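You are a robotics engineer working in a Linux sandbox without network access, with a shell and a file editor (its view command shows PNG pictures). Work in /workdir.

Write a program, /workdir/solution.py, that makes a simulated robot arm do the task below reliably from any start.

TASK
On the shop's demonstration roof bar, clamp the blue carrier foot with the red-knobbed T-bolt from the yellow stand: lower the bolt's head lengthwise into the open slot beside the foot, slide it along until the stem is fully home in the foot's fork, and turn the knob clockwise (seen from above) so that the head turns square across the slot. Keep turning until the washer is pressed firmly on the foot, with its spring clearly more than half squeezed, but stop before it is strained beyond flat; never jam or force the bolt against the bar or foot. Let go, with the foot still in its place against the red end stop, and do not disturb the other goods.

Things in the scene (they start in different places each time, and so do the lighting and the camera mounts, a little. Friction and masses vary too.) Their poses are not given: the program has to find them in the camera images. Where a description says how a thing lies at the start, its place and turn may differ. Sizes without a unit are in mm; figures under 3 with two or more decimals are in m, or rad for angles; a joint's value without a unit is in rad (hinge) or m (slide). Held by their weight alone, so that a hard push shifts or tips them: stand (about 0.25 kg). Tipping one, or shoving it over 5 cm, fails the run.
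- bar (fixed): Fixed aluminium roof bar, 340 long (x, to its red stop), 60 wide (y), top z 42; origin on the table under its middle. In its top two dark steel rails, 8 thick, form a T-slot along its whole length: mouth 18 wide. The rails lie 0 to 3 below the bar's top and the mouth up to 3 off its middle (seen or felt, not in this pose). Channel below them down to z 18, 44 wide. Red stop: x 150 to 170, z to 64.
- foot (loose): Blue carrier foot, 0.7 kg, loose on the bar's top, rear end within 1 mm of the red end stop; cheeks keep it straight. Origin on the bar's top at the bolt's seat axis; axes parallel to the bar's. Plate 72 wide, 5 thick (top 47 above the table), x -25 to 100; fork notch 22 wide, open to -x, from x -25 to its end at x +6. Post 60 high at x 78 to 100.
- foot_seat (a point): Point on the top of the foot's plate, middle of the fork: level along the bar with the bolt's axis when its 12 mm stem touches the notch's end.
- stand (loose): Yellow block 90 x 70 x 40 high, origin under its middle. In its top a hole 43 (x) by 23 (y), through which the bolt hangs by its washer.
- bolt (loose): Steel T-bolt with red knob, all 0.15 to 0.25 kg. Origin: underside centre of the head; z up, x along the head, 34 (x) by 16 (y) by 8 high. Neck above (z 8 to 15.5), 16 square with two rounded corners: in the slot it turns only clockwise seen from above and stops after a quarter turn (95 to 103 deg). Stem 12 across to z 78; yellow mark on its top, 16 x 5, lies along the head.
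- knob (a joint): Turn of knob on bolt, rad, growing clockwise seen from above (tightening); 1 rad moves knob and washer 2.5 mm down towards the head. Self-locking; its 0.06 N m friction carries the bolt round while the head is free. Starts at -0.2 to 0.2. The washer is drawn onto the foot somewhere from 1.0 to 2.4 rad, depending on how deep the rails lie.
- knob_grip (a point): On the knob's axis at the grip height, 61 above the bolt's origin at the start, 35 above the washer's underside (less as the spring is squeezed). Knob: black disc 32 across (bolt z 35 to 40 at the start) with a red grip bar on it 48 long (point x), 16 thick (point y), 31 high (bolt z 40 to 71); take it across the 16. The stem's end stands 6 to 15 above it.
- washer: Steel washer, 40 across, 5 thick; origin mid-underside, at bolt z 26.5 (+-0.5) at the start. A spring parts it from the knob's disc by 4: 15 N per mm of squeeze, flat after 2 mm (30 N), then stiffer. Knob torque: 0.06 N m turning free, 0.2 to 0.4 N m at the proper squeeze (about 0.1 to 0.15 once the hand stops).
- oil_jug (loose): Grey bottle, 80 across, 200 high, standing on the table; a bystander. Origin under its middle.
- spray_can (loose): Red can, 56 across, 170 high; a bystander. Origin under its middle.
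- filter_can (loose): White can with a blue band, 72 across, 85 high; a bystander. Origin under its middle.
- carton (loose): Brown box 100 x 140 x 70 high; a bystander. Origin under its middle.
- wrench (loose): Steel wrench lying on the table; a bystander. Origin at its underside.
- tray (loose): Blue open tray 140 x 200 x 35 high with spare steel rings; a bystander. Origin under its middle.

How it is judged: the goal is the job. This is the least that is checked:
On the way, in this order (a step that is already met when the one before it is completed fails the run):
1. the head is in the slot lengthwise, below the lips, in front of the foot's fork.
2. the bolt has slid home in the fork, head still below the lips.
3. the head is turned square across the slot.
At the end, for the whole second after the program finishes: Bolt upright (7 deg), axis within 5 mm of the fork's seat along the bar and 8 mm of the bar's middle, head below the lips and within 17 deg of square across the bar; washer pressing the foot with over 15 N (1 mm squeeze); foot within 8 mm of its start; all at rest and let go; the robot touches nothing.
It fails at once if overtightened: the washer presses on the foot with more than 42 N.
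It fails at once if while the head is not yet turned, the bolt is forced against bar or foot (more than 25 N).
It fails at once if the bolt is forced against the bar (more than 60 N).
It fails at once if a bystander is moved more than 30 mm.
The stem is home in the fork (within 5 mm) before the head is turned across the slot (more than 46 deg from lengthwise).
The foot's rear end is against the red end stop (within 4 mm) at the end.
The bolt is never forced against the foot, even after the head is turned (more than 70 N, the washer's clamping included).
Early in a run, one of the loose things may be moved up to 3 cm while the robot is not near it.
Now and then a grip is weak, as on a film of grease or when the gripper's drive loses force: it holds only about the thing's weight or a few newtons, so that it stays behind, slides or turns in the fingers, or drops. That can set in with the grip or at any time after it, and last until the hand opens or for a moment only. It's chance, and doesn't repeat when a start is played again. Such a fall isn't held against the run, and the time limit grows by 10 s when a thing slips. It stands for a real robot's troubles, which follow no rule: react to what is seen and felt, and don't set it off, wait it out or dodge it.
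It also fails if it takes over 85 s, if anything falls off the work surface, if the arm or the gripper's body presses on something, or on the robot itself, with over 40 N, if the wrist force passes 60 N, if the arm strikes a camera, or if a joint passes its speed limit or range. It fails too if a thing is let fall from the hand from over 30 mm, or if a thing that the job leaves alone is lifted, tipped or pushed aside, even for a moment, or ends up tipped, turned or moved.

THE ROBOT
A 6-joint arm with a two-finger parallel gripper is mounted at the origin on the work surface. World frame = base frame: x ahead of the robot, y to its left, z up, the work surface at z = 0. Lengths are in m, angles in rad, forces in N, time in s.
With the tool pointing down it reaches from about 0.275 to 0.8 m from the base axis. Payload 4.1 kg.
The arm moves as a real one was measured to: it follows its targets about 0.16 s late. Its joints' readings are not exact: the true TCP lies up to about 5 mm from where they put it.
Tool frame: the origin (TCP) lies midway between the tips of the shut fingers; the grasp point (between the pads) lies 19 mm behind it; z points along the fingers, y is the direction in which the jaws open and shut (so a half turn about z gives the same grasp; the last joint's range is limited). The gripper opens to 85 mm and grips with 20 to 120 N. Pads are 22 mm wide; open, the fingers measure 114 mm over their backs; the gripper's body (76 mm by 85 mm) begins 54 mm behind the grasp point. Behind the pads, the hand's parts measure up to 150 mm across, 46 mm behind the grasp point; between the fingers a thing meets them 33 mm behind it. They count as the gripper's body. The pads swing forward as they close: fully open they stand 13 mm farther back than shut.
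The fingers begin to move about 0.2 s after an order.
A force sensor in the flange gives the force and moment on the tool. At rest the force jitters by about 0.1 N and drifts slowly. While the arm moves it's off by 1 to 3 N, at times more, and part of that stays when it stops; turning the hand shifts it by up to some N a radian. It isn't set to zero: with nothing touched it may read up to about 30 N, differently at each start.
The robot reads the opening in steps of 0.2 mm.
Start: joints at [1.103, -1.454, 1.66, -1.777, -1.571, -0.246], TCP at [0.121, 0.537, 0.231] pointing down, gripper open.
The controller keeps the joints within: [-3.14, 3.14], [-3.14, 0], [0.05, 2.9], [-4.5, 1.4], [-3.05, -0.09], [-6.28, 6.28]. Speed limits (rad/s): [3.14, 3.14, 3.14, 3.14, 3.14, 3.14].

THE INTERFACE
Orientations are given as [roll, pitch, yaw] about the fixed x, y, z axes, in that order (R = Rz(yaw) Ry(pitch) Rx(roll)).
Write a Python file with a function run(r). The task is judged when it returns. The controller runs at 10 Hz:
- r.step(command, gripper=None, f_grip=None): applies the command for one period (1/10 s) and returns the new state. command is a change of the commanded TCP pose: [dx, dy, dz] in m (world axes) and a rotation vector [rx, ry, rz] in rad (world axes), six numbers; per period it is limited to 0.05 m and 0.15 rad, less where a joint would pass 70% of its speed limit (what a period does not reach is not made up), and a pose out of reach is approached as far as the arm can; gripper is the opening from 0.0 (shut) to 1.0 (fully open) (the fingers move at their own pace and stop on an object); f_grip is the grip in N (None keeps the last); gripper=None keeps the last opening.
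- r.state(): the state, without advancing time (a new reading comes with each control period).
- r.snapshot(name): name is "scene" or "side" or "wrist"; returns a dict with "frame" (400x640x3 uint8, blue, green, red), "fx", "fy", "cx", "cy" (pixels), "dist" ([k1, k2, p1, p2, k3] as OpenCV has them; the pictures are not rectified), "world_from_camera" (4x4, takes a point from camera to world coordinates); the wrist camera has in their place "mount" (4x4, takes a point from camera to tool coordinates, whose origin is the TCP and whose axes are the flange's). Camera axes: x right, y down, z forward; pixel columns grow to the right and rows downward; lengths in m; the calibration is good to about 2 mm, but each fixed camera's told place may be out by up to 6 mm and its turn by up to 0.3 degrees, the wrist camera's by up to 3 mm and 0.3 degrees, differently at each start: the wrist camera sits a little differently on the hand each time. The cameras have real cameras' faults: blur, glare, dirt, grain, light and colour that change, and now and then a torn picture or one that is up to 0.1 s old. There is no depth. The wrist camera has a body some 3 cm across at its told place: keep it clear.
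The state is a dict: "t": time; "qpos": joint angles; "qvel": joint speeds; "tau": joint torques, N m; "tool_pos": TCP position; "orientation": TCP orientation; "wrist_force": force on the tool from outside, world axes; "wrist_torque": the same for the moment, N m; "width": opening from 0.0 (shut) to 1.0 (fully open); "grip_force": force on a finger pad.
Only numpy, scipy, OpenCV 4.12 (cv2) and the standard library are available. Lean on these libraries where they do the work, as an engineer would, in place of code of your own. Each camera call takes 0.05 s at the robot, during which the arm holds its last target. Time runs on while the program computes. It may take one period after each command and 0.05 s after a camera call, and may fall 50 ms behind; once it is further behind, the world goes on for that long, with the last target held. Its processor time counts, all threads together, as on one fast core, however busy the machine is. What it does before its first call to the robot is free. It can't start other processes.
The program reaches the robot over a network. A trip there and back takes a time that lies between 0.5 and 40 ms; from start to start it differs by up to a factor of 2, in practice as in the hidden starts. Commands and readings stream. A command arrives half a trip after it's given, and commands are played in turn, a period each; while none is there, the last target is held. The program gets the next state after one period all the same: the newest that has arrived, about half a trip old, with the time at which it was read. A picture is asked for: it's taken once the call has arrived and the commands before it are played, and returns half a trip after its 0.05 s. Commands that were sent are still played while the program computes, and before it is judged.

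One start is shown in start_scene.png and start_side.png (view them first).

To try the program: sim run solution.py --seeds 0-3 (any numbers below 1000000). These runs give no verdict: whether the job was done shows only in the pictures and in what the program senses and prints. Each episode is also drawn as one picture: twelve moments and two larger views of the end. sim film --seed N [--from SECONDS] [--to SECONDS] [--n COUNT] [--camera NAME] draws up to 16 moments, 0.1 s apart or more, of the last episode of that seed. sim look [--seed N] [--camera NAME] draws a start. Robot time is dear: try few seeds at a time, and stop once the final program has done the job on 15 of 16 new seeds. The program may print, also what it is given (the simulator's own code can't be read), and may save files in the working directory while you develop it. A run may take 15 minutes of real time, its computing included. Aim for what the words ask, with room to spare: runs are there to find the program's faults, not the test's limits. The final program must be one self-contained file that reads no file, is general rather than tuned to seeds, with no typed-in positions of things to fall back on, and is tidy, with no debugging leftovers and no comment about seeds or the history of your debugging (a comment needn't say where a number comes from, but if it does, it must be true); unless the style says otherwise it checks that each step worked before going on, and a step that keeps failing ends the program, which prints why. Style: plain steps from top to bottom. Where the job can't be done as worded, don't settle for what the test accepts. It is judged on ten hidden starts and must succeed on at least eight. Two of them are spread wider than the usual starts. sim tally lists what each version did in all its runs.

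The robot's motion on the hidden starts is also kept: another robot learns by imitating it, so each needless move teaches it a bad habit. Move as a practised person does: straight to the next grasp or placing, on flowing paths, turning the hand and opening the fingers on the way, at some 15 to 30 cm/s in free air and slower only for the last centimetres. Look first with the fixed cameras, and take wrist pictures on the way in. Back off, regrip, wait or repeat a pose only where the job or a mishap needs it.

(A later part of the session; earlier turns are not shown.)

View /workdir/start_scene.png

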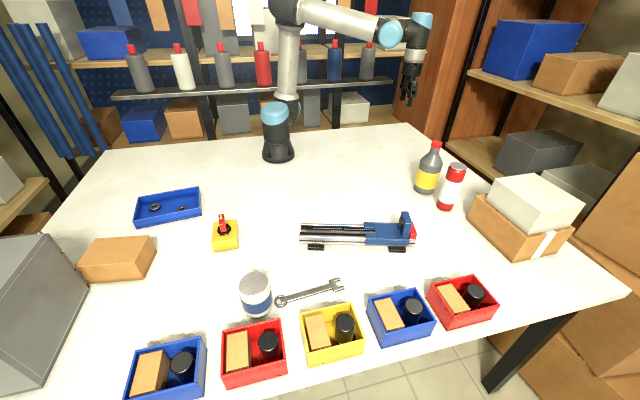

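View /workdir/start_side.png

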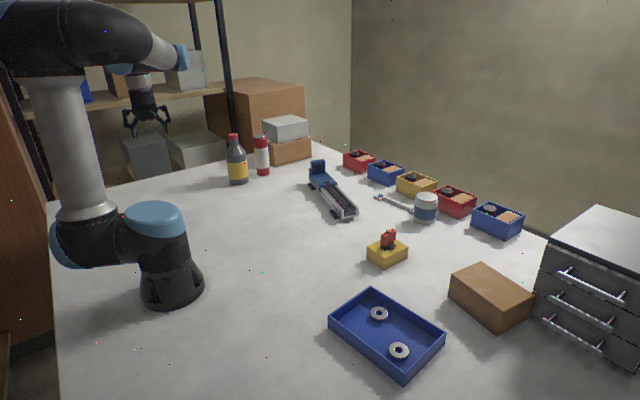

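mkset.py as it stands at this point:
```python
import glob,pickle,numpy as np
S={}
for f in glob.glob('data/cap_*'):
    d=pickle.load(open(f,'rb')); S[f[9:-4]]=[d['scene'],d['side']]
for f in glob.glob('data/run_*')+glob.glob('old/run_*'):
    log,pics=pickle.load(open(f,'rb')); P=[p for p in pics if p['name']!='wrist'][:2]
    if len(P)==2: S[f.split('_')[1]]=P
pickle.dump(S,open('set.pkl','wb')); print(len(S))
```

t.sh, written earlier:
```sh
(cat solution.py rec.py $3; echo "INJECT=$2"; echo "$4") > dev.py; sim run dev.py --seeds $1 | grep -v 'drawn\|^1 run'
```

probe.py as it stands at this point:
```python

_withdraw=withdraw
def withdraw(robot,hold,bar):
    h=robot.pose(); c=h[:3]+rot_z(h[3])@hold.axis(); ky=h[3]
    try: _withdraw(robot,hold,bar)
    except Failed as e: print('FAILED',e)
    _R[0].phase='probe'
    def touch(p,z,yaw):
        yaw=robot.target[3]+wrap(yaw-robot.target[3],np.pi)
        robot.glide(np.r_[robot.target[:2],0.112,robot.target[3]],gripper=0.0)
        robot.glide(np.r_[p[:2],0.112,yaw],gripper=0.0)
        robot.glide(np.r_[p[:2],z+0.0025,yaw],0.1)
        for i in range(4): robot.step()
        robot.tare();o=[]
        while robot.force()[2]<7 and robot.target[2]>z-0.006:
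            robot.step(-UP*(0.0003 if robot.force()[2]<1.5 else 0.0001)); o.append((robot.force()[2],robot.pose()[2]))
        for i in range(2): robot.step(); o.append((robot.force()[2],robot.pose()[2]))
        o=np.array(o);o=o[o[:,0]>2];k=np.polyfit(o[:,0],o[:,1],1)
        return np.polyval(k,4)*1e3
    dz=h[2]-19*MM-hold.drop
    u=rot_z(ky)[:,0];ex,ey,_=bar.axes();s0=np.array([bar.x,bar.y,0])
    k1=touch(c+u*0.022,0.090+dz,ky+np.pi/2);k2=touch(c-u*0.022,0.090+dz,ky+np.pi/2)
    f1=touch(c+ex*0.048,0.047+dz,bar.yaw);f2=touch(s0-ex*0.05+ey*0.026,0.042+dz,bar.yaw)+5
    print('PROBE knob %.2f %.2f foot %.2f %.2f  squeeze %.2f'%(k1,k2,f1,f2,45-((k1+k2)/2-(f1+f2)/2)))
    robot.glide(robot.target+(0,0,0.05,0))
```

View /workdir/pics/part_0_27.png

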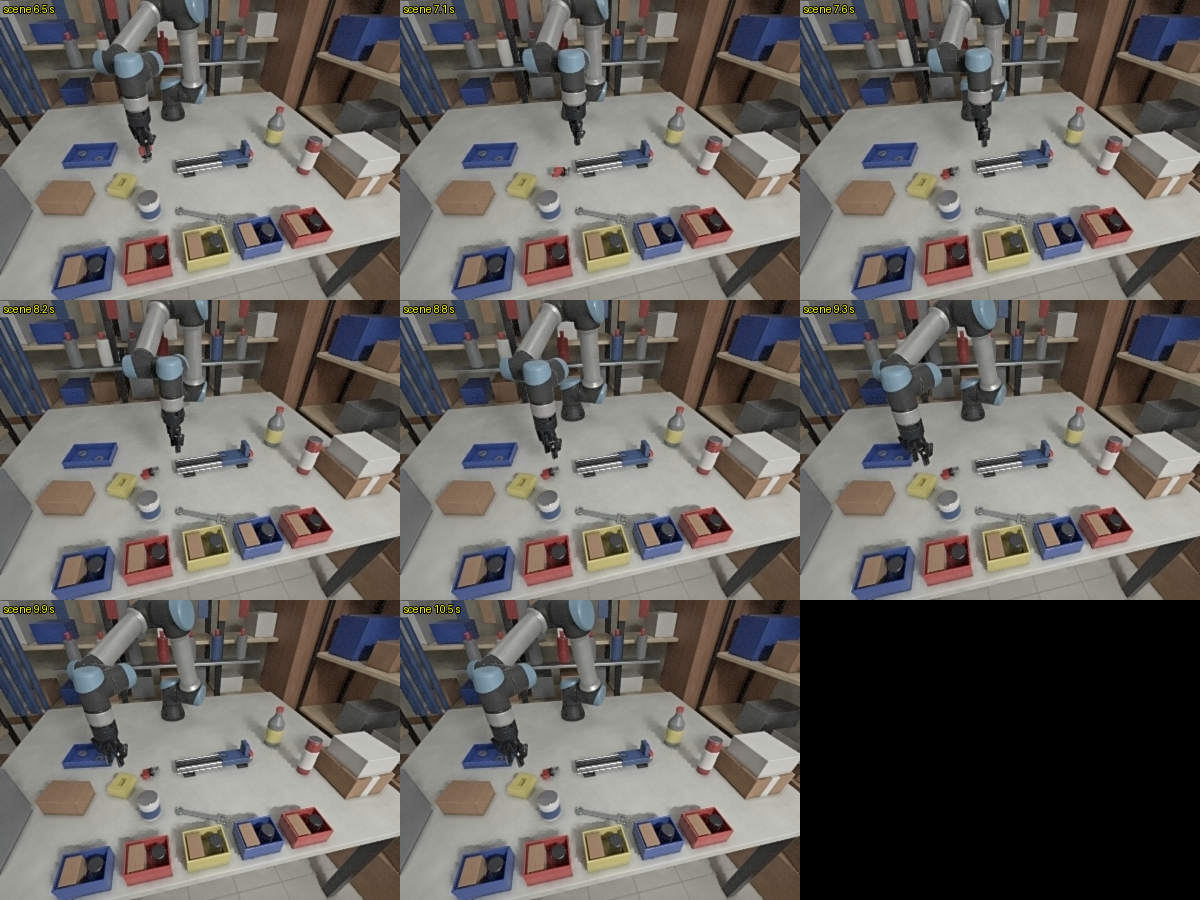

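```bash
cd /workdir && bash t.sh 28 "[('align_with_slot',4,0.188,2)]"; bash t.sh 29 "[('lower_into_slot',3,0.2,4)]"; awk 'length>120{print FILENAME": "FNR": "length}' solution.py; python3 - <<'E'
import ast,re
s=open('/workdir/solution.py').read(); t=ast.parse(s)
names=[n.name for n in ast.walk(t) if isinstance(n,(ast.FunctionDef,ast.ClassDef))]+[x.id for n in t.body if isinstance(n,ast.Assign) for tt in n.targets for x in ast.walk(tt) if isinstance(x,ast.Name)]+[a.asname or a.name for n in t.body if isinstance(n,(ast.Import,ast.ImportFrom)) for a in n.names]
print([n for n in names if len(re.findall(r'\b'+n+r'\b',s))<2])
E
sed -n '1,225p' solution.py
```

```bash
cd /workdir && sed -n '/^class Robot/,$p' solution.py
```

```text
seed 28: ran (22.55 s, 0.39 s of it while the program computed)
  peaks (forces smoothed over 0.04 s; joint_speed as a share of its limit): {'wrist_N': 16.0, 'joint_speed': 0.44}
  printed:
    INJECT align_with_slot 4 0.188 2 t=7.9
    Gripping afresh: the fingers stand 0 mm apart.
    touch err -0.38 mouth 2.80 turn 0.298 axis [-1.3  0.1  0. ]
    past kink 0.76 past height 0.63 landings [0.8  0.78 0.75 0.7  0.67 0.64 0.63 0.64 0.63]
    Clamped: -1.2 mm from the seat, head at 101 deg to the slot.
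    survey@0.0 approa@0.0 grip@4.4 carry_@5.3 align_@7.5 find_a@8.5 grip@9.1 slide_@11.8 feel_f@14.6 turn_h@15.7 draw_h@16.9 screw_@17.8 withdr@20.3
    data/run_11602175_199.pkl
seed 29: ran (22.83 s, 0.31 s of it while the program computed)
  peaks (forces smoothed over 0.04 s; joint_speed as a share of its limit): {'wrist_N': 18.06, 'joint_speed': 0.44}
  printed:
    INJECT lower_into_slot 3 0.2 4 t=9.2
    The head has met the rails: trying again beside.
    The bolt has moved in the fingers by -20.6 mm in height.
    Gripping afresh: the bolt's height in the hand is not known well enough.
    touch err -0.14 mouth 0.50 turn 0.017 axis [-2.24 -0.46  0.  ]
    past kink 0.64 past height 0.74 landings [0.95 0.94 0.83 0.78 0.73 0.74 0.73 0.75 0.75 0.75]
    Clamped: 0.2 mm from the seat, head at 100 deg to the slot.
    survey@0.0 approa@0.0 grip@4.4 carry_@5.3 align_@7.8 lower_@8.9 find_a@10.1 grip@10.7 slide_@12.1 feel_f@14.5 turn_h@15.5 draw_h@16.7 screw_@17.7 withdr@20.6
    data/run_11921436_201.pkl
['run']
"""Clamp the carrier foot on the roof bar with the T-bolt from the stand.

The fixed cameras find the stand and the foot; the wrist camera measures the bolt and the slot on the way in.
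The contacts are made by feel. The sensor's torque drifts by more than the clamping torque as the hand turns, so
the knob is not turned to a torque, but by a set angle past where the washer lands on the foot. That place is
measured twice: from the knob's height, and from the kink in the torque.

Lengths are in m and angles in rad, except where shapes are described, which is in mm. A yaw is
anticlockwise seen from above. The bolt's height is that of its head's underside with the knob at zero.
"""
import itertools
from dataclasses import dataclass, field, replace

import cv2
import numpy as np
from scipy.interpolate import interp1d
from scipy.ndimage import gaussian_filter, gaussian_filter1d, maximum_filter
from scipy.optimize import least_squares, minimize
from scipy.spatial.transform import Rotation
from scipy.stats import trim_mean

cv2.setNumThreads(1)

MM = 1e-3
DT = 0.1
UP = np.array([0.0, 0.0, 1.0])

# Heights of the bolt.
IN_STAND = 13.5 * MM
ON_FLOOR = 18 * MM              # head on the floor of the channel
ON_FOOT = 20.5 * MM             # washer on the foot
SLIDING = 21.9 * MM             # washer above the foot, head below the deepest lips
CARRYING = 110 * MM

ENTRY = -53 * MM                # where the head goes in, from the seat along the bar
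GRASP_HEIGHT = 45.5 * MM        # fingertips above the bolt's origin, clear of the knob's disc
SAG = 0.5 * MM                  # how much lower the bolt hangs than where it was gripped
DROOP = 0.006                   # how much lower than told the hand is, per m of reach
GRIP = 60.0
HALF_OPEN = 0.5
BOLT_WEIGHT = 2.0

HEAD_STOP = 1.73                # turn of the head at which its neck wedges in the mouth
THREAD = 2.5 * MM               # per rad
LOADED_THREAD = 2.2 * MM        # per rad while the spring is squeezed and the head's contact yields
SQUEEZING_TURN = 0.7            # past the washer's landing: about 1.6 of the 2 mm that make the spring flat
PULL = 11.0                     # N that hold the head up against the lips
HEAD_STIFFNESS = 45e3           # N/m from the hand to the head's contact
WASHER_STIFFNESS = 11e3         # N/m from the hand through the spring to the foot
SENSOR_TO_HEAD = 0.28


class Failed(Exception):
    """The job cannot go on."""


class Slipped(Exception):
    """The bolt is not where the hand took it, and has to be gripped afresh."""


# ---------------------------------------------------------------- geometry

def rot_z(angle):
    c, s = np.cos(angle), np.sin(angle)
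    return np.array([[c, -s, 0], [s, c, 0], [0, 0, 1]])


def matrix(R, origin):
    return np.block([[R, np.reshape(origin, (3, 1))], [0, 0, 0, 1]])


def place(points, x, y, yaw, z=0.0):
    return points @ rot_z(yaw).T + (x, y, z)


def wrap(angle, period=2 * np.pi):
    return (angle + period / 2) % period - period / 2


def box(x0, x1, y0, y1, z0, z1):
    return np.array(list(itertools.product((x0, x1), (y0, y1), (z0, z1)))) * MM


def cylinder(radius, z0, z1):
    a = np.linspace(0, 2 * np.pi, 12, endpoint=False)
    return np.vstack([np.c_[radius * np.cos(a), radius * np.sin(a), np.full(12, z)] for z in (z0, z1)]) * MM


class View:
    """One or more pictures taken from the same camera pose."""

    def __init__(self, shots, pose):
        shot = shots[0]
        self.frame = shot["frame"]
        self.images = [s["frame"].astype(np.float32) for s in shots]
        self.K = np.array([[shot["fx"], 0, shot["cx"]], [0, shot["fy"], shot["cy"]], [0, 0, 1]])
        self.dist = np.asarray(shot["dist"], float)
        self.R, self.eye = pose[:3, :3], pose[:3, 3]

    def project(self, points):
        local = (np.reshape(points, (-1, 3)) - self.eye) @ self.R
        return cv2.projectPoints(local, np.zeros(3), np.zeros(3), self.K, self.dist)[0][:, 0]

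    def on_level(self, pixels, z):
        """Where the rays through the pixels meet the level z."""
        if len(pixels) == 0:
            return np.empty((0, 3))
        flat = cv2.undistortPoints(np.reshape(pixels, (-1, 1, 2)).astype(float), self.K, self.dist)[:, 0]
        rays = np.c_[flat, np.ones(len(flat))] @ self.R.T
        return self.eye + rays * ((z - self.eye[2]) / rays[:, 2:])


# ---------------------------------------------------------------- rough poses from coloured outlines

OTHER, YELLOW, RED, BLUE, DARK = range(5)

STAND = box(-45, 45, -35, 35, 0, 40)
HUB = cylinder(18, 26.5, 40)
GRIP_BAR = box(-24, 24, -8, 8, 40.5, 71.5)
PLATE = box(-25, 100, -36, 36, 35, 47)
POST = box(78, 100, -24, 24, 47, 102)
STOP = box(100, 120, -30, 30, 42, 64)
RAILS = box(-220, -25, -22, 22, 41, 42)


def colour_maps(frame):
    """How much of each colour every pixel has, after balancing the colours on the pale table."""
    image = cv2.GaussianBlur(frame.astype(np.float32), (0, 0), 1)
    some = image[::6, ::6].reshape(-1, 3)
    grey = some.mean(1)
    pale = some[(grey >= np.percentile(grey, 60)) & (some.max(1) < 250)]
    white = np.median(pale, axis=0) + 1 if len(pale) > 50 else np.full(3, 250)
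    b, g, r = cv2.split(cv2.transform(image, np.diag(1 / white)))
    scale = np.maximum(b, r) + 0.15
    tints = {YELLOW: g - b - 0.6 * np.abs(r - g), RED: r - g - 1.5 * np.maximum(g - b, 0), BLUE: b - r}
    return {DARK: (0.5 - 0.5 * g).clip(0)} | {colour: (tint / scale).clip(-0.05, 0.4) for colour, tint in tints.items()}


def spots(views, colour, size, centre, reach, count):
    """The places around a centre, at its level, where the views show the clearest patches of a colour and size."""
    axis = np.arange(-reach, reach, size / 5)
    grid = np.stack(np.broadcast_arrays(axis[:, None], axis, 0), -1) + centre
    plan = sum(cv2.remap(maps[colour], view.project(grid).reshape(len(axis), -1, 2).astype(np.float32), None,
                         cv2.INTER_LINEAR) for view, maps in views)
    patches = gaussian_filter(plan, 1.7) - gaussian_filter(plan, 4)
    peaks = (patches == maximum_filter(patches, 5)) & (np.hypot(grid[..., 0], grid[..., 1]) < 0.85)
    return grid[peaks][np.argsort(-patches[peaks])[:count], :2]


def slid(view, maps, model, guess, reach):
    """A guessed x, y, yaw of a model of one colour, shifted by up to reach to where it covers that colour best."""
    parts = model(guess)
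    seen = maps[parts[0][1]][::3, ::3]
    drawn = np.zeros_like(seen)
    for points, _ in parts:
        cv2.fillConvexPoly(drawn, cv2.convexHull(np.int32(view.project(points).clip(-2000, 2000) / 3 + 0.5)), 1)
    if not drawn.any():
        return guess
    pattern = drawn - cv2.GaussianBlur(drawn, (0, 0), 4)
    middle = parts[0][0].mean(0)
    n = int(reach * view.K[0, 0] / np.linalg.norm(middle - view.eye) / 3)
    fits = cv2.matchTemplate(np.pad(seen, n, mode="edge"), pattern, cv2.TM_CCOEFF)
    shift = 3 * (np.array(cv2.minMaxLoc(fits)[3]) - n)
    return np.r_[guess[:2] + (view.on_level(view.project(middle) + shift, middle[2])[0] - middle)[:2], guess[2]]


def likeness(view, maps, parts):
    """The correlation of convex parts, painted in order in their colours, with the picture there and nearby."""
    pixels = view.project(np.vstack([points for points, _ in parts])).clip(-2000, 2000)
    low = np.maximum(pixels.min(0).astype(int) - 5, 0)
    high = np.minimum(pixels.max(0).astype(int) + 6, view.frame.shape[1::-1])
    if np.any(high - low < 3):
        return 0.0
    drawn = np.zeros((high - low)[::-1], np.uint8)
    corners = np.round((pixels - low) * 16).astype(np.int32)
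    for part, (_, colour) in zip(np.split(corners, np.cumsum([len(points) for points, _ in parts])), parts):
        cv2.fillConvexPoly(drawn, cv2.convexHull(part), colour, shift=4)
    scores = []
    for colour in {colour for _, colour in parts} - {OTHER}:
        inside = (drawn == colour).view(np.uint8)
        near = cv2.dilate(inside, np.ones((11, 11), np.uint8))
        seen = maps[colour][low[1]:high[1], low[0]:high[0]]
        mean, deviation = (float(x[0, 0]) for x in cv2.meanStdDev(seen, mask=near))
        area = cv2.countNonZero(inside)
        odds = area / (cv2.countNonZero(near) - area + 1)
        scores.append(((cv2.mean(seen, inside)[0] - mean) * np.sqrt(odds) / np.hypot(deviation, 0.03), area ** 0.3))
    score, weight = np.array(scores).T
    return score @ weight / (weight.sum() + 1e-9)


def fit_outline(views, model, guesses, steps, enough=0.0):
    """Refine a model's most promising guessed poses until one is alike enough. Returns the best and its likeness."""
    def misfit(pose):
        parts = model(pose)
        return -np.mean([likeness(view, maps, parts) for view, maps in views])

    best, most = guesses[0], 0.0
    for start in np.array(sorted(guesses, key=misfit)[:7]):
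        fit = minimize(misfit, start, method="Nelder-Mead", options={
            "initial_simplex": np.vstack([start, start + np.diag(steps)]), "maxfev": 18 * len(steps)})
        if -fit.fun > most:
            best, most = fit.x, -fit.fun
        if most >= enough:
            break
    return best, most


def stand_model(pose):
    return [(place(STAND, *pose), YELLOW), (place(HUB, *pose, IN_STAND), OTHER),
            (place(GRIP_BAR, *pose, IN_STAND), RED)]


def foot_model(pose):
    return [(place(PLATE, *pose), BLUE), (place(POST, *pose), BLUE)]


def bar_model(pose):
    return [(place(RAILS, *pose), DARK), (place(STOP, *pose), RED)] + foot_model(pose)


# ---------------------------------------------------------------- fine poses from edges

# Contrasts, as weights of blue, green and red, that fall when stepping outwards over an edge.
REDNESS, YELLOWNESS, BLUENESS, DARKNESS, ANY = (0, -1, 1), (-1, 1, 0), (1, 0, -1), (-0.4, -0.4, -0.4), (0, 0, 0)
LUMA = np.float32((0.114, 0.587, 0.299))
```

```text
class Robot:
    """The arm with its hand pointing down. A pose is the fingertips' x, y, z and the hand's yaw."""

    SCALE = np.array([1, 1, 1, 0.2])        # a rad of turn counts as 0.2 m of way
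    ACCELERATION = 0.7

    def __init__(self, r):
        self.r = r
        self.state = r.state()
        self.target = np.r_[self.state["tool_pos"], self.state["orientation"][2]]
        self.velocity = np.zeros(4)
        self.mount = None
        self.holding = False
        self.no_load = np.zeros(3)

    def pose(self):
        return np.r_[self.state["tool_pos"], self.target[3] + wrap(self.state["orientation"][2] - self.target[3])]

    def opening(self):
        return self.state["width"] * 85 * MM

    def step(self, shift=(0, 0, 0), turn=0.0, **grip):
        self.state = self.r.step([*shift, 0, 0, turn], **grip)
        self.target = self.target + (*shift, turn)
        self.velocity = np.r_[shift, turn] / DT
        if self.holding and not 10.5 * MM < self.opening() < 17.5 * MM:
            raise Slipped(f"the fingers stand {self.opening() / MM:.0f} mm apart")

    def check_grip(self):
        if self.state["grip_force"] < GRIP / 4:
            raise Slipped("the fingers do not press")

    def glide(self, goal, speed=0.28, within=1e-5, **grip):
        """Move towards a pose. The speed left on coming within the given way flows into the next move."""
        gain = self.ACCELERATION * DT
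        while (far := np.linalg.norm(left := (goal - self.target) * self.SCALE)) > within:
            pace = min(speed, far / DT, np.sqrt(2 * self.ACCELERATION * far + gain ** 2 / 4) - gain / 2)
            now = self.velocity * self.SCALE
            change = left / far * pace - now
            change *= min(1, 1.5 * gain / (np.linalg.norm(change) + 1e-9))
            move = (now + change) / self.SCALE * DT
            self.step(move[:3], move[3], **grip)

    def force(self):
        """The force on the bolt. Sideways it is taken from the moments, which drift far less as the hand turns."""
        moment = self.state["wrist_torque"] / SENSOR_TO_HEAD
        return np.array([-moment[1], moment[0], self.state["wrist_force"][2]]) - self.no_load

    def tare(self, share=1.0, weight=0.0):
        """Take the present force, or a share of it, as none; weight is what the hand is about to take up."""
        self.no_load = self.no_load + share * self.force() - weight * UP

    def give(self, direction, slack=0.7):
        """A shift that yields to the sideways force along a direction."""
        force = self.force() @ direction
        return direction * np.sign(force) * max(abs(force) - slack, 0) * 0.03 * MM

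    def look(self):
        """A wrist picture and its view in the world."""
        tool = matrix(Rotation.from_euler("xyz", self.state["orientation"]).as_matrix(), self.state["tool_pos"])
        shot = self.r.snapshot("wrist")
        return shot, View([shot], tool @ self.mount)

    def in_hand(self, shots):
        """Wrist pictures as a view in the hand's frame: origin at the fingertips, x to the camera's side, z up."""
        return View(shots, np.diag([1, -1, -1, 1]) @ self.mount)


@dataclass
class Bolt:
    """The bolt standing upright somewhere."""
    x: float
    y: float
    z: float
    knob_yaw: float
    turn: float = 0.0           # of the knob on the bolt, clockwise
    sure: bool = True           # its height is known from what it rests on


@dataclass
class Hold:
    """The bolt in the hand."""
    fit: np.ndarray             # as fit_bolt gives it, in the hand's frame
    drop: float                 # from the fingertips down to the bolt
    turn: float
    sure: bool

    def axis(self):
        """Where the bolt's axis is in the hand, at the height of the rails and the fork."""
        return np.array([self.fit[0] + 25 * MM * self.fit[4], self.fit[1] - 5 * MM * self.fit[3], 0])


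@dataclass
class Bar:
    """The foot's seat and the offset of the slot's mouth under it."""
    x: float
    y: float
    yaw: float
    mouth: float = 0.0

    def axes(self):
        return rot_z(self.yaw).T

    def local(self, point):
        return self.axes() @ (np.asarray(point) - (self.x, self.y, 0))

    def has_in_slot(self, bolt):
        along, across, z = self.local((bolt.x, bolt.y, bolt.z))
        return -0.22 < along < 0.01 and abs(across) < 0.012 and z < 31 * MM

    def hand_pose(self, hold, along, z):
        """The hand's pose that puts the bolt at a height and a place along the slot, its head lengthwise."""
        yaw = self.yaw - hold.turn
        point = place(np.array([along, self.mouth, z + hold.drop]), self.x, self.y, self.yaw)
        return np.r_[point - rot_z(yaw) @ hold.axis(), yaw]

    def bolt_below(self, hold, pose):
        """The bolt resting below the hand, its knob turned on it by as much as the hand is past the head's stop."""
        x, y, _ = pose[:3] + rot_z(pose[3]) @ hold.axis()
        return Bolt(x, y, ON_FOOT, pose[3], max(self.yaw - pose[3] - HEAD_STOP, hold.turn))

    def bolt_place(self, hold, pose):
        """Where the held bolt is in the bar's frame for a pose of the hand."""
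        return self.local(pose[:3] + rot_z(pose[3]) @ hold.axis() - UP * hold.drop)


@dataclass
class Turning:
    """What has been felt while turning the knob. It is kept when the knob is gripped afresh."""
    head_across: bool = False
    earliest: float = np.inf                        # the washer cannot land before the knob is at this yaw
    torques: list = field(default_factory=list)     # yaw, whether the knob turned on the bolt, torque
    landings: list = field(default_factory=list)    # yaws at which the washer lands, judged by the knob's height

    def note_torque(self, robot):
        self.torques.append((robot.pose()[3], self.head_across, robot.state["wrist_torque"][2]))

    def kink(self):
        """The yaw from which the torque climbs above its drift, which is a sinusoid; the latest if there is none."""
        yaw, screwing, torque = np.array(self.torques).T
        # Expected sizes of the drift's terms, the thread's friction and the climb, and how firmly they are held.
        expected, firmness = np.array([0, 0, 0, 0.08, 0.34]), np.array([0, 0.01, 0.01, 0.5, 0.2])

        def misfit(kink):
            terms = np.c_[np.ones(len(yaw)), np.sin(yaw), np.cos(yaw), screwing, (kink - yaw).clip(0)]
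            A, b = np.vstack([terms, np.diag(firmness)]), np.r_[torque, firmness * expected]
            return np.linalg.norm(A @ np.linalg.lstsq(A, b, rcond=None)[0] - b)

        return min(np.minimum(yaw[-1] + np.arange(0, 1.1, 0.02), self.earliest), key=misfit)

    def clamped_yaw(self):
        """The knob's yaw that gives the squeeze: the mean of the two measures, but never far past either."""
        landing = self.kink()
        if len(self.landings) >= 3:
            by_height = np.median(self.landings[-3:])
            landing = max((landing + by_height) / 2, landing - 0.06, by_height - 0.15)
        return landing - SQUEEZING_TURN


# ---------------------------------------------------------------- looking

def calibrate_wrist_camera(robot):
    """Correct the wrist camera's mount by where it sees the open fingers."""
    for _ in range(4):
        shot = robot.r.snapshot("wrist")
        error, agree = fit_edges(View([shot], shot["mount"]), lambda p: moved(PAD_EDGES, rot_z(p[3]), p[:3]),
                                 np.zeros(4), np.array([0.003, 0.003, 0.003, 0.005]), 14)
        if agree > 0.7:
            robot.mount = np.linalg.inv(matrix(rot_z(error[3]), error[:3])) @ shot["mount"]
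            return
    print("The fingers are not seen clearly: using the wrist camera's mount as told.")
    robot.mount = shot["mount"]


def fixed_views(robot):
    shots = [robot.r.snapshot(name) for name in ("scene", "side")]
    return [(View([shot], shot["world_from_camera"]), colour_maps(shot["frame"])) for shot in shots]


def survey(robot):
    """Find the bolt in its stand and the foot on its bar with the fixed cameras, searching wider if need be."""
    for count in (5, 10, 15, 15):
        views = fixed_views(robot)
        guesses = [(*p, a) for p in spots(views, YELLOW, 0.06, (0.7, 0, 0.025), 0.6, count) for a in (0, 1, 2)]
        stand, _ = fit_outline(views, stand_model, guesses, (0.006, 0.006, 0.25), enough=0.5)
        guesses = [stand + (0, 0, a) for a in np.arange(8) * np.pi / 8]
        stand, stand_likeness = fit_outline(views, stand_model, guesses, (0.002, 0.002, 0.15))
        guesses = [(*(p - 0.033 * rot_z(a)[:2, 0]), a) for p in spots(views, BLUE, 0.07, (0.7, 0, 0.055), 0.6, count)
                   for a in np.arange(22) * np.pi / 11]
        foot, foot_likeness = fit_outline(views, bar_model, guesses, (0.012, 0.012, 0.15), enough=0.5)
        if stand_likeness > 0.4 and foot_likeness > 0.37:
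            # Of the equal yaws, take the one that leaves the last joint room for all the turning.
            roomy = np.arctan2(foot[1], foot[0]) + 2.2
            bar = Bar(foot[0], foot[1], roomy + wrap(foot[2] - roomy))
            return Bolt(stand[0], stand[1], IN_STAND, bar.yaw + wrap(stand[2] - bar.yaw, np.pi)), bar
    raise Failed("the fixed cameras do not find the stand and the foot")


def sight_bolt(robot, near, heights):
    """Find the bolt, upright at one of the heights, in a wrist picture. None if it is not near the given one."""
    _, view = robot.look()
    maps = colour_maps(view.frame)
    best, most = None, 0.55
    for z in heights:
        def model(pose):
            return [(place(GRIP_BAR, *pose, z), RED)]

        guesses = [slid(view, maps, model, np.array([near.x, near.y, near.knob_yaw + a]), 0.055)
                   for a in (-0.4, 0, 0.4)]
        pose, alike = fit_outline([(view, maps)], model, guesses, (0.002, 0.002, 0.15))
        if alike > 0.35:
            x, y, yaw = pose
            turn = knob_turn(view, x, y, z, yaw, near.turn)
            fit, agree = fit_bolt(view, np.array([x, y, z, 0, 0, yaw, turn]), STANDING)
            if agree > most:
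                best, most = Bolt(*fit[:3], *fit[5:]), agree
    return best


def sight_slot(robot, view, bar, hold, first):
    """Update the foot's pose from a wrist view. Returns the evidence for the mouth's offset, or None."""
    guess = np.array([bar.x, bar.y, bar.yaw])
    if first:
        maps = colour_maps(view.frame)
        guesses = [slid(view, maps, foot_model, guess + (0, 0, a), 0.03) for a in (-0.07, 0, 0.07)]
        guess, _ = fit_outline([(view, maps)], foot_model, guesses, (0.002, 0.002, 0.04))
    fork, agree = fit_edges(view, lambda p: moved(FORK_EDGES, rot_z(p[2]), (p[0], p[1], p[3])), (*guess, 0),
                            np.array([0.02, 0.02, 0.15, 0.008]), 14)
    if agree < 0.7:
        return None
    # The picture gives the direction of the seat far better than its distance: that comes from the bolt's height.
    seat = view.project((fork[0], fork[1], fork[3] + 47 * MM))
    bar.x, bar.y, _ = view.on_level(seat, 47 * MM + hold.drop + hold.fit[2])[0]
    bar.yaw = fork[2]
    head_tip = place(hold.axis() + (17 * MM, 0, -hold.drop), *robot.pose()[[0, 1, 3, 2]])
    hidden_to = bar.local(view.on_level(view.project(head_tip), 40 * MM)[0])[0]
    return mouth_evidence(view, fork, hidden_to + 4 * MM)


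def has_moved(view, before, after):
    """Whether two fits of the held bolt differ by more than their noise."""
    marks = np.array([[24, 0, 40], [0, 0, 80]]) * MM
    pixels = [view.project(Rotation.from_rotvec((p[3], p[4], 0)).apply(marks) + p[:3]) for p in (before, after)]
    return np.linalg.norm(pixels[0] - pixels[1], axis=1).mean() > 2


def follow_bolt(robot, hold, shots, spread=FOLLOWED, head_shows=True):
    """Measure the held bolt in wrist pictures. If it has slid, the hold is set anew and is no longer sure."""
    view = robot.in_hand(shots)
    fit, agree = fit_bolt(view, hold.fit, spread, head_shows)
    if agree > 0.55 and not has_moved(view, hold.fit, fit):
        return fit
    view = robot.in_hand([robot.look()[0]])
    fit, agree = fit_bolt(view, hold.fit, FOLLOWED, head_shows)
    if agree > 0.55 and not has_moved(view, hold.fit, fit):
        return fit
    guesses = [hold.fit + (0, 0, z * MM, 0, 0, 0, 0) for z in (0, -8, -16, -24, 8)]
    fit, agree = max((fit_bolt(view, guess, SLID, head_shows) for guess in guesses), key=lambda f: f[1])
    hold.sure = False
    if agree > 0.55:
        print(f"The bolt has moved in the fingers by {(fit - hold.fit)[2] / MM:.1f} mm in height.")
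        hold.fit, hold.drop = fit, hold.drop + hold.fit[2] - fit[2]
    return hold.fit


# ---------------------------------------------------------------- the steps of the job

def above(bolt, height):
    """The hand's pose at a height above where it grips the bolt."""
    return np.array([bolt.x, bolt.y, bolt.z + GRASP_HEIGHT + height, bolt.knob_yaw])


def approach_stand(robot, bolt):
    """Travel over the other goods and come down on the bolt, sighting it twice on the way."""
    high = above(bolt, 0.18)
    if np.linalg.norm(np.linspace(robot.target, high, 20)[:, :2], axis=1).min() < 0.3:
        # The straight way would pass too near the base: swing round it.
        bearing = (np.arctan2(robot.target[1], robot.target[0]) + np.arctan2(bolt.y, bolt.x)) / 2
        robot.glide(np.r_[0.38 * rot_z(bearing)[:2, 0], (robot.target[2:] + high[2:]) / 2], within=0.08)
    robot.glide(high, within=0.13)
    robot.glide(above(bolt, 0.085), within=0.04)
    bolt = replace(sight_bolt(robot, bolt, [IN_STAND]) or bolt, z=IN_STAND)
    robot.glide(above(bolt, 0.075), 0.22, within=0.02)
    robot.glide(above(bolt, 0), 0.17, within=0.045)
    for _ in range(4):
        if seen := sight_bolt(robot, bolt, [IN_STAND]):
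            return replace(seen, z=IN_STAND)
        robot.glide(above(bolt, 0.06))
    raise Failed("the wrist camera does not find the bolt in the stand")


def grip(robot, bolt):
    """Take the knob across its bar and measure how the bolt sits in the hand."""
    if np.hypot(*(robot.target[:2] - (bolt.x, bolt.y))) > 8 * MM:
        robot.glide(np.r_[bolt.x, bolt.y, robot.target[2], bolt.knob_yaw], 0.13, within=4 * MM)
    robot.glide(above(bolt, 0), 0.13, gripper=HALF_OPEN, f_grip=GRIP)
    for _ in range(12):
        robot.step(gripper=0.0)
        if robot.opening() < 17 * MM:
            break
        if robot.opening() > 25 * MM:
            robot.tare(weight=BOLT_WEIGHT)
    robot.holding = True
    robot.step()
    robot.check_grip()
    drop = robot.pose()[2] - bolt.z
    view = robot.in_hand([robot.look()[0]])
    fit, _ = fit_bolt(view, np.array([0, 0, -drop, 0, 0, 0, bolt.turn]), GRIPPED)
    return Hold(fit, drop + SAG, bolt.turn, bolt.sure)


def carry_to_slot(robot, hold, bar):
    """Lift the bolt clear and take it towards the slot, measuring its head against the passing table."""
    robot.glide(np.r_[robot.target[:2], CARRYING + hold.drop, robot.target[3]], within=0.05)
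    hold.drop += DROOP * (np.hypot(bar.x, bar.y) - np.hypot(*robot.target[:2]))
    goal = bar.hand_pose(hold, -0.1, CARRYING)
    way = max(np.linalg.norm((goal - robot.target) * Robot.SCALE) - 0.05, 0)
    shots = []
    for share in (0.8, 0.55, 0.3):
        robot.glide(goal, within=0.05 + share * way)
        shots.append(robot.look()[0])
    robot.glide(goal, within=0.05)
    hold.fit = follow_bolt(robot, hold, shots, GRIPPED)
    hold.turn = (2 * hold.fit[6] + hold.turn) / 3


def align_with_slot(robot, hold, bar):
    """Come down along the bar to just above the mouth, correcting the aim with each picture."""
    # Place along the slot, height, speed, and the way short of there at which the picture is taken.
    path = [(-0.075, 0.08, 0.25, 0.02), (-0.058, 0.064, 0.13, 0.005), (ENTRY, 0.054, 0.07, 0.002)]
    hover = (ENTRY, 0.047 if hold.sure else 0.05, 0.04, 1e-5)
    evidence, sightings = 0, 0
    for count, (along, z, speed, within) in enumerate(path + [hover] * 5):
        robot.glide(bar.hand_pose(hold, along, z), speed, within)
        shot, view = robot.look()
        seen = sight_slot(robot, view, bar, hold, first=sightings == 0)
        if seen is not None:
            evidence, sightings = 0.5 * evidence + seen, sightings + 1
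            bar.mouth = MOUTH_OFFSETS[np.argmax(evidence)]
        if count in (1, 3):
            follow_bolt(robot, hold, [shot])
        if seen is not None and count >= 3 and sightings >= 2:
            return
    raise Failed("the wrist camera does not find the foot's fork")


def check_hold(robot, hold):
    """Make sure that the bolt is still where the hand took it."""
    robot.check_grip()
    follow_bolt(robot, hold, [robot.look()[0]], head_shows=False)
    if not hold.sure:
        raise Slipped("the bolt's height in the hand is not known well enough")


def lower_into_slot(robot, hold, bar):
    """Lower the head through the mouth, slowly where it could meet the rails. If it does, try beside."""
    across = bar.axes()[1]
    aim = bar.hand_pose(hold, ENTRY, 43.8 * MM if hold.sure else 47 * MM)
    robot.glide(aim, 0.03)
    for share in (1, 0.5):
        robot.step(-UP * 0.5 * MM)
        robot.tare(share)
    for beside, twist in ((0, 0), (0.8, 0), (-0.8, 0), (0, 0.04), (0, -0.04), (1.8, 0), (-1.8, 0), (2.8, 0), (-2.8, 0)):
        robot.glide(np.r_[aim[:2] + across[:2] * beside * MM, robot.target[2], aim[3] + twist], 0.03)
        while (z := robot.target[2] - hold.drop) > SLIDING + 1e-6 and robot.force()[2] < 4:
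            pace = 3 * MM if hold.sure and z < 37.5 * MM else 0.55 * MM
            robot.step(robot.give(across) - UP * min(pace, z - SLIDING))
        if z < 25 * MM:
            bar.mouth = bar.bolt_place(hold, robot.target)[1]
            return
        print("The head has met the rails: trying again beside.")
        robot.step(UP * (robot.pose()[2] + 1 * MM - robot.target[2]))
        robot.step()
        if hold.sure:
            check_hold(robot, hold)
    raise Slipped("the head does not go into the slot")


def slide_home(robot, hold, bar):
    """Slide the bolt along the slot until its stem presses the foot against the stop, then ease off."""
    along, across, _ = bar.axes()
    check_hold(robot, hold)
    while robot.force() @ along > -6:
        x = bar.bolt_place(hold, robot.target)[0]
        if x > 7 * MM:
            raise Slipped("the end of the fork is not felt")
        # Go slowly where the washer comes over the fork's tips, and where the stem arrives.
        if x < -44.1 * MM:
            pace = min(3 * MM, -44 * MM - x)
        elif -40.5 * MM < x < -2.6 * MM:
            pace = min(5.5 * MM, np.linalg.norm(robot.velocity[:2]) * DT + 2.5 * MM, -2.5 * MM - x)
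        else:
            pace = 0.8 * MM
        robot.step(along * pace + robot.give(across))
    short = -bar.bolt_place(hold, robot.pose())[0]
    robot.step(along * ((robot.pose() - robot.target)[:3] @ along - 0.6 * MM))
    if short > 3 * MM:
        raise Slipped(f"the bolt is held up {short / MM:.0f} mm before the seat")
    check_hold(robot, hold)


def feel_foot(robot, hold, bar):
    """Press the washer lightly on the foot. Returns the hand's height at which it just touches."""
    along, across, _ = bar.axes()
    robot.step()
    while robot.force()[2] < 4:
        if robot.target[2] - hold.drop < ON_FOOT - 2.5 * MM:
            raise Slipped("the foot is not felt under the washer")
        robot.step(robot.give(along) + robot.give(across) - UP * 0.35 * MM)
    robot.step()
    touching = robot.pose()[2] + robot.force()[2] / WASHER_STIFFNESS
    robot.step(UP * (touching + 0.5 * MM - robot.target[2]))
    return touching


def turn_knob(robot, hold, bar, angle, rise=0.0):
    """One period's clockwise turn about the bolt's axis, yielding sideways."""
    along, across, _ = bar.axes()
    orbit = (rot_z(robot.target[3]) - rot_z(robot.target[3] - angle)) @ hold.axis()
    robot.step(orbit + robot.give(along, 1.5) + robot.give(across, 1.5) + UP * rise, -angle)
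    robot.check_grip()


def turn_back(robot, hold, bar, yaw):
    while abs(left := yaw - robot.target[3]) > 1e-6:
        turn_knob(robot, hold, bar, -np.clip(left, -0.1, 0.1))


def head_angle(bar, knob_yaw, turn):
    """How far the head is turned clockwise from lengthwise."""
    return 0.9 + wrap(bar.yaw - knob_yaw - turn - 0.9, np.pi)


def turn_head_across(robot, hold, bar, turning):
    """Turn the knob until the head it carries round is square, short of where its neck wedges in the mouth."""
    start = robot.target[3]
    goal = start - (1.53 - head_angle(bar, start, hold.turn))
    for _ in range(2):
        turning.note_torque(robot)
        while (left := robot.target[3] - goal) > 1e-6:
            turn_knob(robot, hold, bar, min(left, 0.14, -robot.velocity[3] * DT + 0.05))
            turning.note_torque(robot)
        yaw = robot.pose()[3]
        turn = knob_turn(robot.in_hand([robot.look()[0]]), *hold.fit[:3], 0, hold.turn)
        if head_angle(bar, yaw, turn) > 1.05:
            turning.head_across, turning.earliest = True, yaw - (0.9 - hold.turn)
            return
        print("The head has not come round: turning back and trying again.")
        turning.torques.clear()
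        turn_back(robot, hold, bar, start)
    raise Failed("the head does not turn across the slot")


def draw_head_up(robot, hold, bar):
    """Raise the bolt until its head lies against the lips."""
    for _ in range(12):
        if -robot.force()[2] > 4:
            return turn_knob(robot, hold, bar, 0.03, -0.4 * MM)
        turn_knob(robot, hold, bar, 0.0, 0.7 * MM)
    raise Slipped("the lips are not felt above the head")


def screw_down(robot, hold, bar, turning, touching):
    """Screw the knob down until the spring is squeezed, the hand following it and keeping the head drawn up.

    touching is the hand's height at which the washer meets the foot, or None if that was not felt with this grip.
    """
    slack = 0
    for count in range(45):
        pull = -robot.force()[2]
        slack += pull < 0.7 * PULL
        if slack > 6 or (pull < 0.4 * PULL and count > 1):
            raise Slipped("the pull on the knob is lost")
        if count > 3 and pull > 0.7 * PULL:
            turning.note_torque(robot)
        if touching is not None and pull > 0.7 * PULL:
            gap = robot.pose()[2] - pull / HEAD_STIFFNESS - touching
            turning.landings.append(robot.pose()[3] - gap / (THREAD if gap > 0 else LOADED_THREAD))
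        left = robot.target[3] - turning.clamped_yaw()
        if left < 0.01:
            return
        angle = min(0.1, 0.03 * (count + 2), 0.025 + 0.3 * left, left)
        # At first the head still turns on to its stop, and the knob does not come down.
        thread = 0.0 if count < 2 else THREAD if left > SQUEEZING_TURN else LOADED_THREAD
        turn_knob(robot, hold, bar, angle, (PULL - pull) * 0.018 * MM - angle * thread)
    raise Failed("the knob does not come down")


def let_go(robot):
    """Ease the hand's pull and open the fingers."""
    ease = 0.5 * (robot.pose()[2] - robot.target[2]) if robot.holding else 0.0
    robot.holding = False
    robot.step(UP * np.clip(ease, -1 * MM, 0), gripper=HALF_OPEN)
    for _ in range(10):
        if robot.opening() > 35 * MM:
            return
        robot.step()
    raise Failed("the fingers do not open")


def find_again(robot, hold, bar, last):
    """After a slip, let go and find the bolt: below the fingers, or where it was taken from."""
    below = bar.bolt_below(hold, robot.pose())
    left_behind = robot.target[2] > 0.1 and np.hypot(below.x - last.x, below.y - last.y) < 0.15
    let_go(robot)
    for near in (last, below) if left_behind else (below, last):
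        if near is last or robot.target[2] > 0.1:
            robot.glide(np.r_[robot.target[:2], max(robot.target[2], 0.13), robot.target[3]], within=0.01)
            robot.glide(above(near, 0.07))
        robot.step()
        if bolt := sight_bolt(robot, near, [17 * MM, 40 * MM]):
            break
    else:
        raise Failed("the bolt has fallen over")
    if bar.has_in_slot(bolt):
        on_foot = bar.local((bolt.x, bolt.y, 0))[0] > -42 * MM
        return replace(bolt, z=ON_FOOT if on_foot else ON_FLOOR - THREAD * bolt.turn)
    return replace(bolt, z=IN_STAND) if abs(bolt.z - IN_STAND) < 7 * MM else replace(bolt, sure=False)


def clamp(robot, bolt, hold, bar, turning):
    """Do what is left of the job for a bolt that has just been gripped."""
    if not bar.has_in_slot(bolt):
        carry_to_slot(robot, hold, bar)
        align_with_slot(robot, hold, bar)
        lower_into_slot(robot, hold, bar)
        slide_home(robot, hold, bar)
    elif not turning.head_across:
        robot.glide(np.r_[robot.target[:2], SLIDING + hold.drop, robot.target[3]], 0.02)
        angle = head_angle(bar, bolt.knob_yaw, bolt.turn)
        if angle < 0.4 or bar.local((bolt.x, bolt.y, 0))[0] < -4 * MM:
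            turn_back(robot, hold, bar, bolt.knob_yaw + angle)
            slide_home(robot, hold, bar)
    touching = None
    if not turning.head_across:
        touching = feel_foot(robot, hold, bar)
        turn_head_across(robot, hold, bar, turning)
    draw_head_up(robot, hold, bar)
    screw_down(robot, hold, bar, turning, touching)


def withdraw(robot, hold, bar):
    """Let go, rise clear of the knob, and see that the bolt stands in the seat with its head across."""
    below = bar.bolt_below(hold, robot.pose())
    let_go(robot)
    top = robot.target + (0, 0, 0.07, 0)
    robot.glide(top, within=0.06)
    bolt = sight_bolt(robot, below, [ON_FOOT])
    robot.glide(top)
    if bolt is None:
        raise Failed("the bolt is not seen after letting go")
    off_seat, angle = bar.local((bolt.x, bolt.y, 0))[0], head_angle(bar, bolt.knob_yaw, bolt.turn)
    if abs(off_seat) > 5 * MM or abs(angle - np.pi / 2) > 0.35:
        raise Failed(f"the bolt ends {off_seat / MM:.1f} mm from the seat, its head at {np.degrees(angle):.0f} deg")
    print(f"Clamped: {off_seat / MM:.1f} mm from the seat, head at {np.degrees(angle):.0f} deg to the slot.")


def run(r):
    robot = Robot(r)
    try:
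        calibrate_wrist_camera(robot)
        bolt, bar = survey(robot)
        bolt = approach_stand(robot, bolt)
        turning = Turning()
        for _ in range(5):
            hold = Hold(np.zeros(7), GRASP_HEIGHT, bolt.turn, False)
            try:
                hold = grip(robot, bolt)
                clamp(robot, bolt, hold, bar, turning)
                break
            except Slipped as why:
                print(f"Gripping afresh: {why}.")
                bolt = find_again(robot, hold, bar, bolt)
        else:
            raise Failed("the bolt keeps slipping")
        withdraw(robot, hold, bar)
    except Failed as why:
        print(f"Stopped: {why}.")
```

```bash
cd /workdir && python3 - <<'E'
s=open('solution.py').read()
def rep(a,b):
    global s
    assert s.count(a)==1,(s.count(a),a); s=s.replace(a,b)
rep('''        if len(pixels) == 0:
            return np.empty((0, 3))
''','')
a=s.index("def spots("); b=s.index("def slid(")
s=s[:a]+'''def spots(views, colour, size, z, count):
    """The places ahead of the arm, at the level z, where the views show the clearest patches of a colour and size."""
    grid = np.stack(np.meshgrid(np.arange(0.1, 0.95, size / 5), np.arange(-0.6, 0.6, size / 5), z), -1)[:, :, 0]
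    plan = sum(cv2.remap(maps[colour], view.project(grid).reshape(len(grid), -1, 2).astype(np.float32), None,
                         cv2.INTER_LINEAR) for view, maps in views)
    patches = gaussian_filter(plan, 1.7) - gaussian_filter(plan, 4)
    peaks = (patches == maximum_filter(patches, 5)) & (np.hypot(grid[..., 0], grid[..., 1]) < 0.85)
    return grid[peaks][np.argsort(-patches[peaks])[:count], :2]


'''+s[b:]
rep("(0.7, 0, 0.025), 0.6, count)","25 * MM, count)")
rep("(0.7, 0, 0.055), 0.6, count)","55 * MM, count)")
s=s.replace("def slid(","def best_shift(").replace("[slid(view","[best_shift(view")
rep("for z in (0, -8, -16, -24, 8)]","for z in (0, -8, -16, -24, -32, 8)]")
rep('''GRIP = 60.0
HALF_OPEN = 0.5
BOLT_WEIGHT = 2.0
''','''GRIP = 60.0                     # N
BOLT_WEIGHT = 2.0               # N
HALF_OPEN = 0.5
''')
rep('''    def note_torque(self, robot):''','''    def note_torque(self, robot):''')
rep('''def turn_back(robot, hold, bar, yaw):
''','''def turn_back(robot, hold, bar, yaw):
    """Turn the knob back to a yaw."""
''')
rep('''def withdraw(robot, hold, bar):
    """Let go, rise clear of the knob, and see that the bolt stands in the seat with its head across."""
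    below = bar.bolt_below(hold, robot.pose())
''','''def withdraw(robot, hold, bar, turning):
    """Let go, rise clear of the knob, and check that the bolt stands in the seat, head across and spring squeezed."""
    below = bar.bolt_below(hold, robot.pose())
    squeeze = (turning.kink() - robot.target[3]) * LOADED_THREAD
''')
a=s.index("    if abs(off_seat) > 5 * MM"); b=s.index("def run(r)")
s=s[:a]+'''    result = (f"the bolt ends {off_seat / MM:.1f} mm from the seat, its head at {np.degrees(angle):.0f} deg "
              f"to the slot, the spring squeezed by about {squeeze / MM:.1f} mm")
    if abs(off_seat) > 5 * MM or abs(angle - np.pi / 2) > 0.3 or squeeze < 1.1 * MM:
        raise Failed(result)
    print(f"Clamped: {result}.")


'''+s[b:]
rep("        withdraw(robot, hold, bar)\n","        withdraw(robot, hold, bar, turning)\n")
open('solution.py','w').write(s)
p=open('probe.py').read().replace("def withdraw(robot,hold,bar):","def withdraw(robot,hold,bar,T):").replace("_withdraw(robot,hold,bar)","_withdraw(robot,hold,bar,T)"); open('probe.py','w').write(p)
E
awk 'length>120{print FNR": "length}' solution.py; python3 mkset.py; python3 evs.py 1 5 | cut -c1-130
```

```text
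30
11825082 1 [ 0.609 -0.197  0.560] 0.81 [0.541 0.160 1.328] 0.74 t0.54 | 1   0 0.74   1 0.68
11648624 1 [ 0.575 -0.287  0.376] 0.79 [0.499 0.164 1.493] 0.59 t0.59 | 1   1 0.75   2 0.53
11695315 1 [ 0.579 -0.161  0.761] 0.83 [0.686 0.071 1.688] 0.78 t0.49 | 1   1 0.82   2 0.76
11574489 1 [ 0.490 -0.157  0.362] 0.80 [0.570 0.260 1.399] 0.70 t0.44 | 1   1 0.70   1 0.69
11793034 1 [ 0.553 -0.158  2.914] 0.82 [0.635 0.149 1.306] 0.67 t0.60 | 1   0 0.76   0 0.64
11659933 1 [ 0.625 -0.220  2.652] 0.81 [0.576 0.102 1.280] 0.73 t0.48 | 1   1 0.79   1 0.70
11965065 1 [ 0.539 -0.142  3.011] 0.81 [0.570 0.182 1.751] 0.66 t0.45 | 1   0 0.78   3 0.64
11579364 1 [ 0.478 -0.128  0.194] 0.80 [0.682 0.064 1.402] 0.72 t0.86 | 1   0 0.69   1 0.52
11631999 1 [ 0.523 -0.254  2.701] 0.82 [0.598 0.070 1.258] 0.69 t0.88 | 1   0 0.76   3 0.65
11663568 1 [ 0.598 -0.259  3.412] 0.81 [0.649 0.154 1.369] 0.76 t0.49 | 1   1 0.79   1 0.72
11707454 1 [ 0.524 -0.250  0.224] 0.83 [0.567 0.258 1.603] 0.76 t0.46 | 1   1 0.80   1 0.72
11817320 1 [ 0.542 -0.263  3.170] 0.84 [0.487 0.168 1.495] 0.71 t0.77 | 1   3 0.80   1 0.69
11921436 1 [ 0.447 -0.321  2.741] 0.83 [0.521 0.255 1.675] 0.58 t0.51 | 1   0 0.79   0 0.57
11756072 1 [ 0.458 -0.284  2.312] 0.84 [0.603 0.202 1.341] 0.70 t0.44 | 1   2 0.83   2 0.65
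11696202 1 [ 0.509 -0.331  0.281] 0.73 [0.570 0.226 1.335] 0.68 t0.52 | 1   1 0.71   1 0.67
11737432 1 [ 0.492 -0.135  2.829] 0.83 [0.545 0.227 1.693] 0.74 t0.46 | 1   0 0.83   1 0.72
11753613 1 [ 0.586 -0.281  3.239] 0.83 [0.555 0.041 1.421] 0.72 t0.57 | 1   1 0.80   0 0.70
11919520 1 [ 0.556 -0.138  0.609] 0.81 [0.605 0.182 1.530] 0.71 t0.71 | 1   2 0.73   0 0.65
11602175 1 [ 0.536 -0.241  3.036] 0.77 [0.674 0.198 1.664] 0.63 t0.42 | 1   0 0.74   0 0.61
11819064 1 [ 0.577 -0.252  2.729] 0.76 [0.515 0.178 1.609] 0.62 t0.51 | 1   2 0.72   3 0.58
11755147 1 [ 0.463 -0.229  3.233] 0.78 [0.605 0.202 1.661] 0.51 t0.44 | 1   2 0.75 221 0.30
11697061 1 [ 0.365 -0.338  3.081] 0.81 [0.644 0.088 1.399] 0.62 t0.51 | 1   0 0.77   1 0.59
11643166 1 [ 0.509 -0.257  0.360] 0.69 [0.587 0.194 1.402] 0.66 t0.66 | 1   0 0.53   1 0.62
11770115 1 [ 0.500 -0.323  2.945] 0.83 [0.608 0.124 1.567] 0.69 t0.48 | 1   0 0.66   0 0.64
11875039 1 [ 0.592 -0.307  3.273] 0.83 [0.642 0.206 1.480] 0.74 t0.48 | 1   1 0.80   2 0.69
11706049 1 [ 0.393 -0.190  0.239] 0.84 [0.543 0.057 1.486] 0.76 t0.49 | 1   1 0.77   0 0.66
11873668 1 [ 0.664 -0.190  0.783] 0.83 [0.511 0.084 1.300] 0.73 t0.44 | 1   2 0.72   2 0.68
11761306 1 [ 0.601 -0.336  3.050] 0.76 [0.696 0.017 1.503] 0.56 t0.70 | 1   1 0.72   1 0.48
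11819741 1 [ 0.463 -0.300  2.785] 0.85 [0.645 0.162 1.789] 0.73 t0.71 | 1   0 0.83   1 0.71
11651603 1 [ 0.520 -0.175  3.502] 0.84 [0.603 0.238 1.292] 0.63 t0.68 | 1   0 0.80   1 0.60
```

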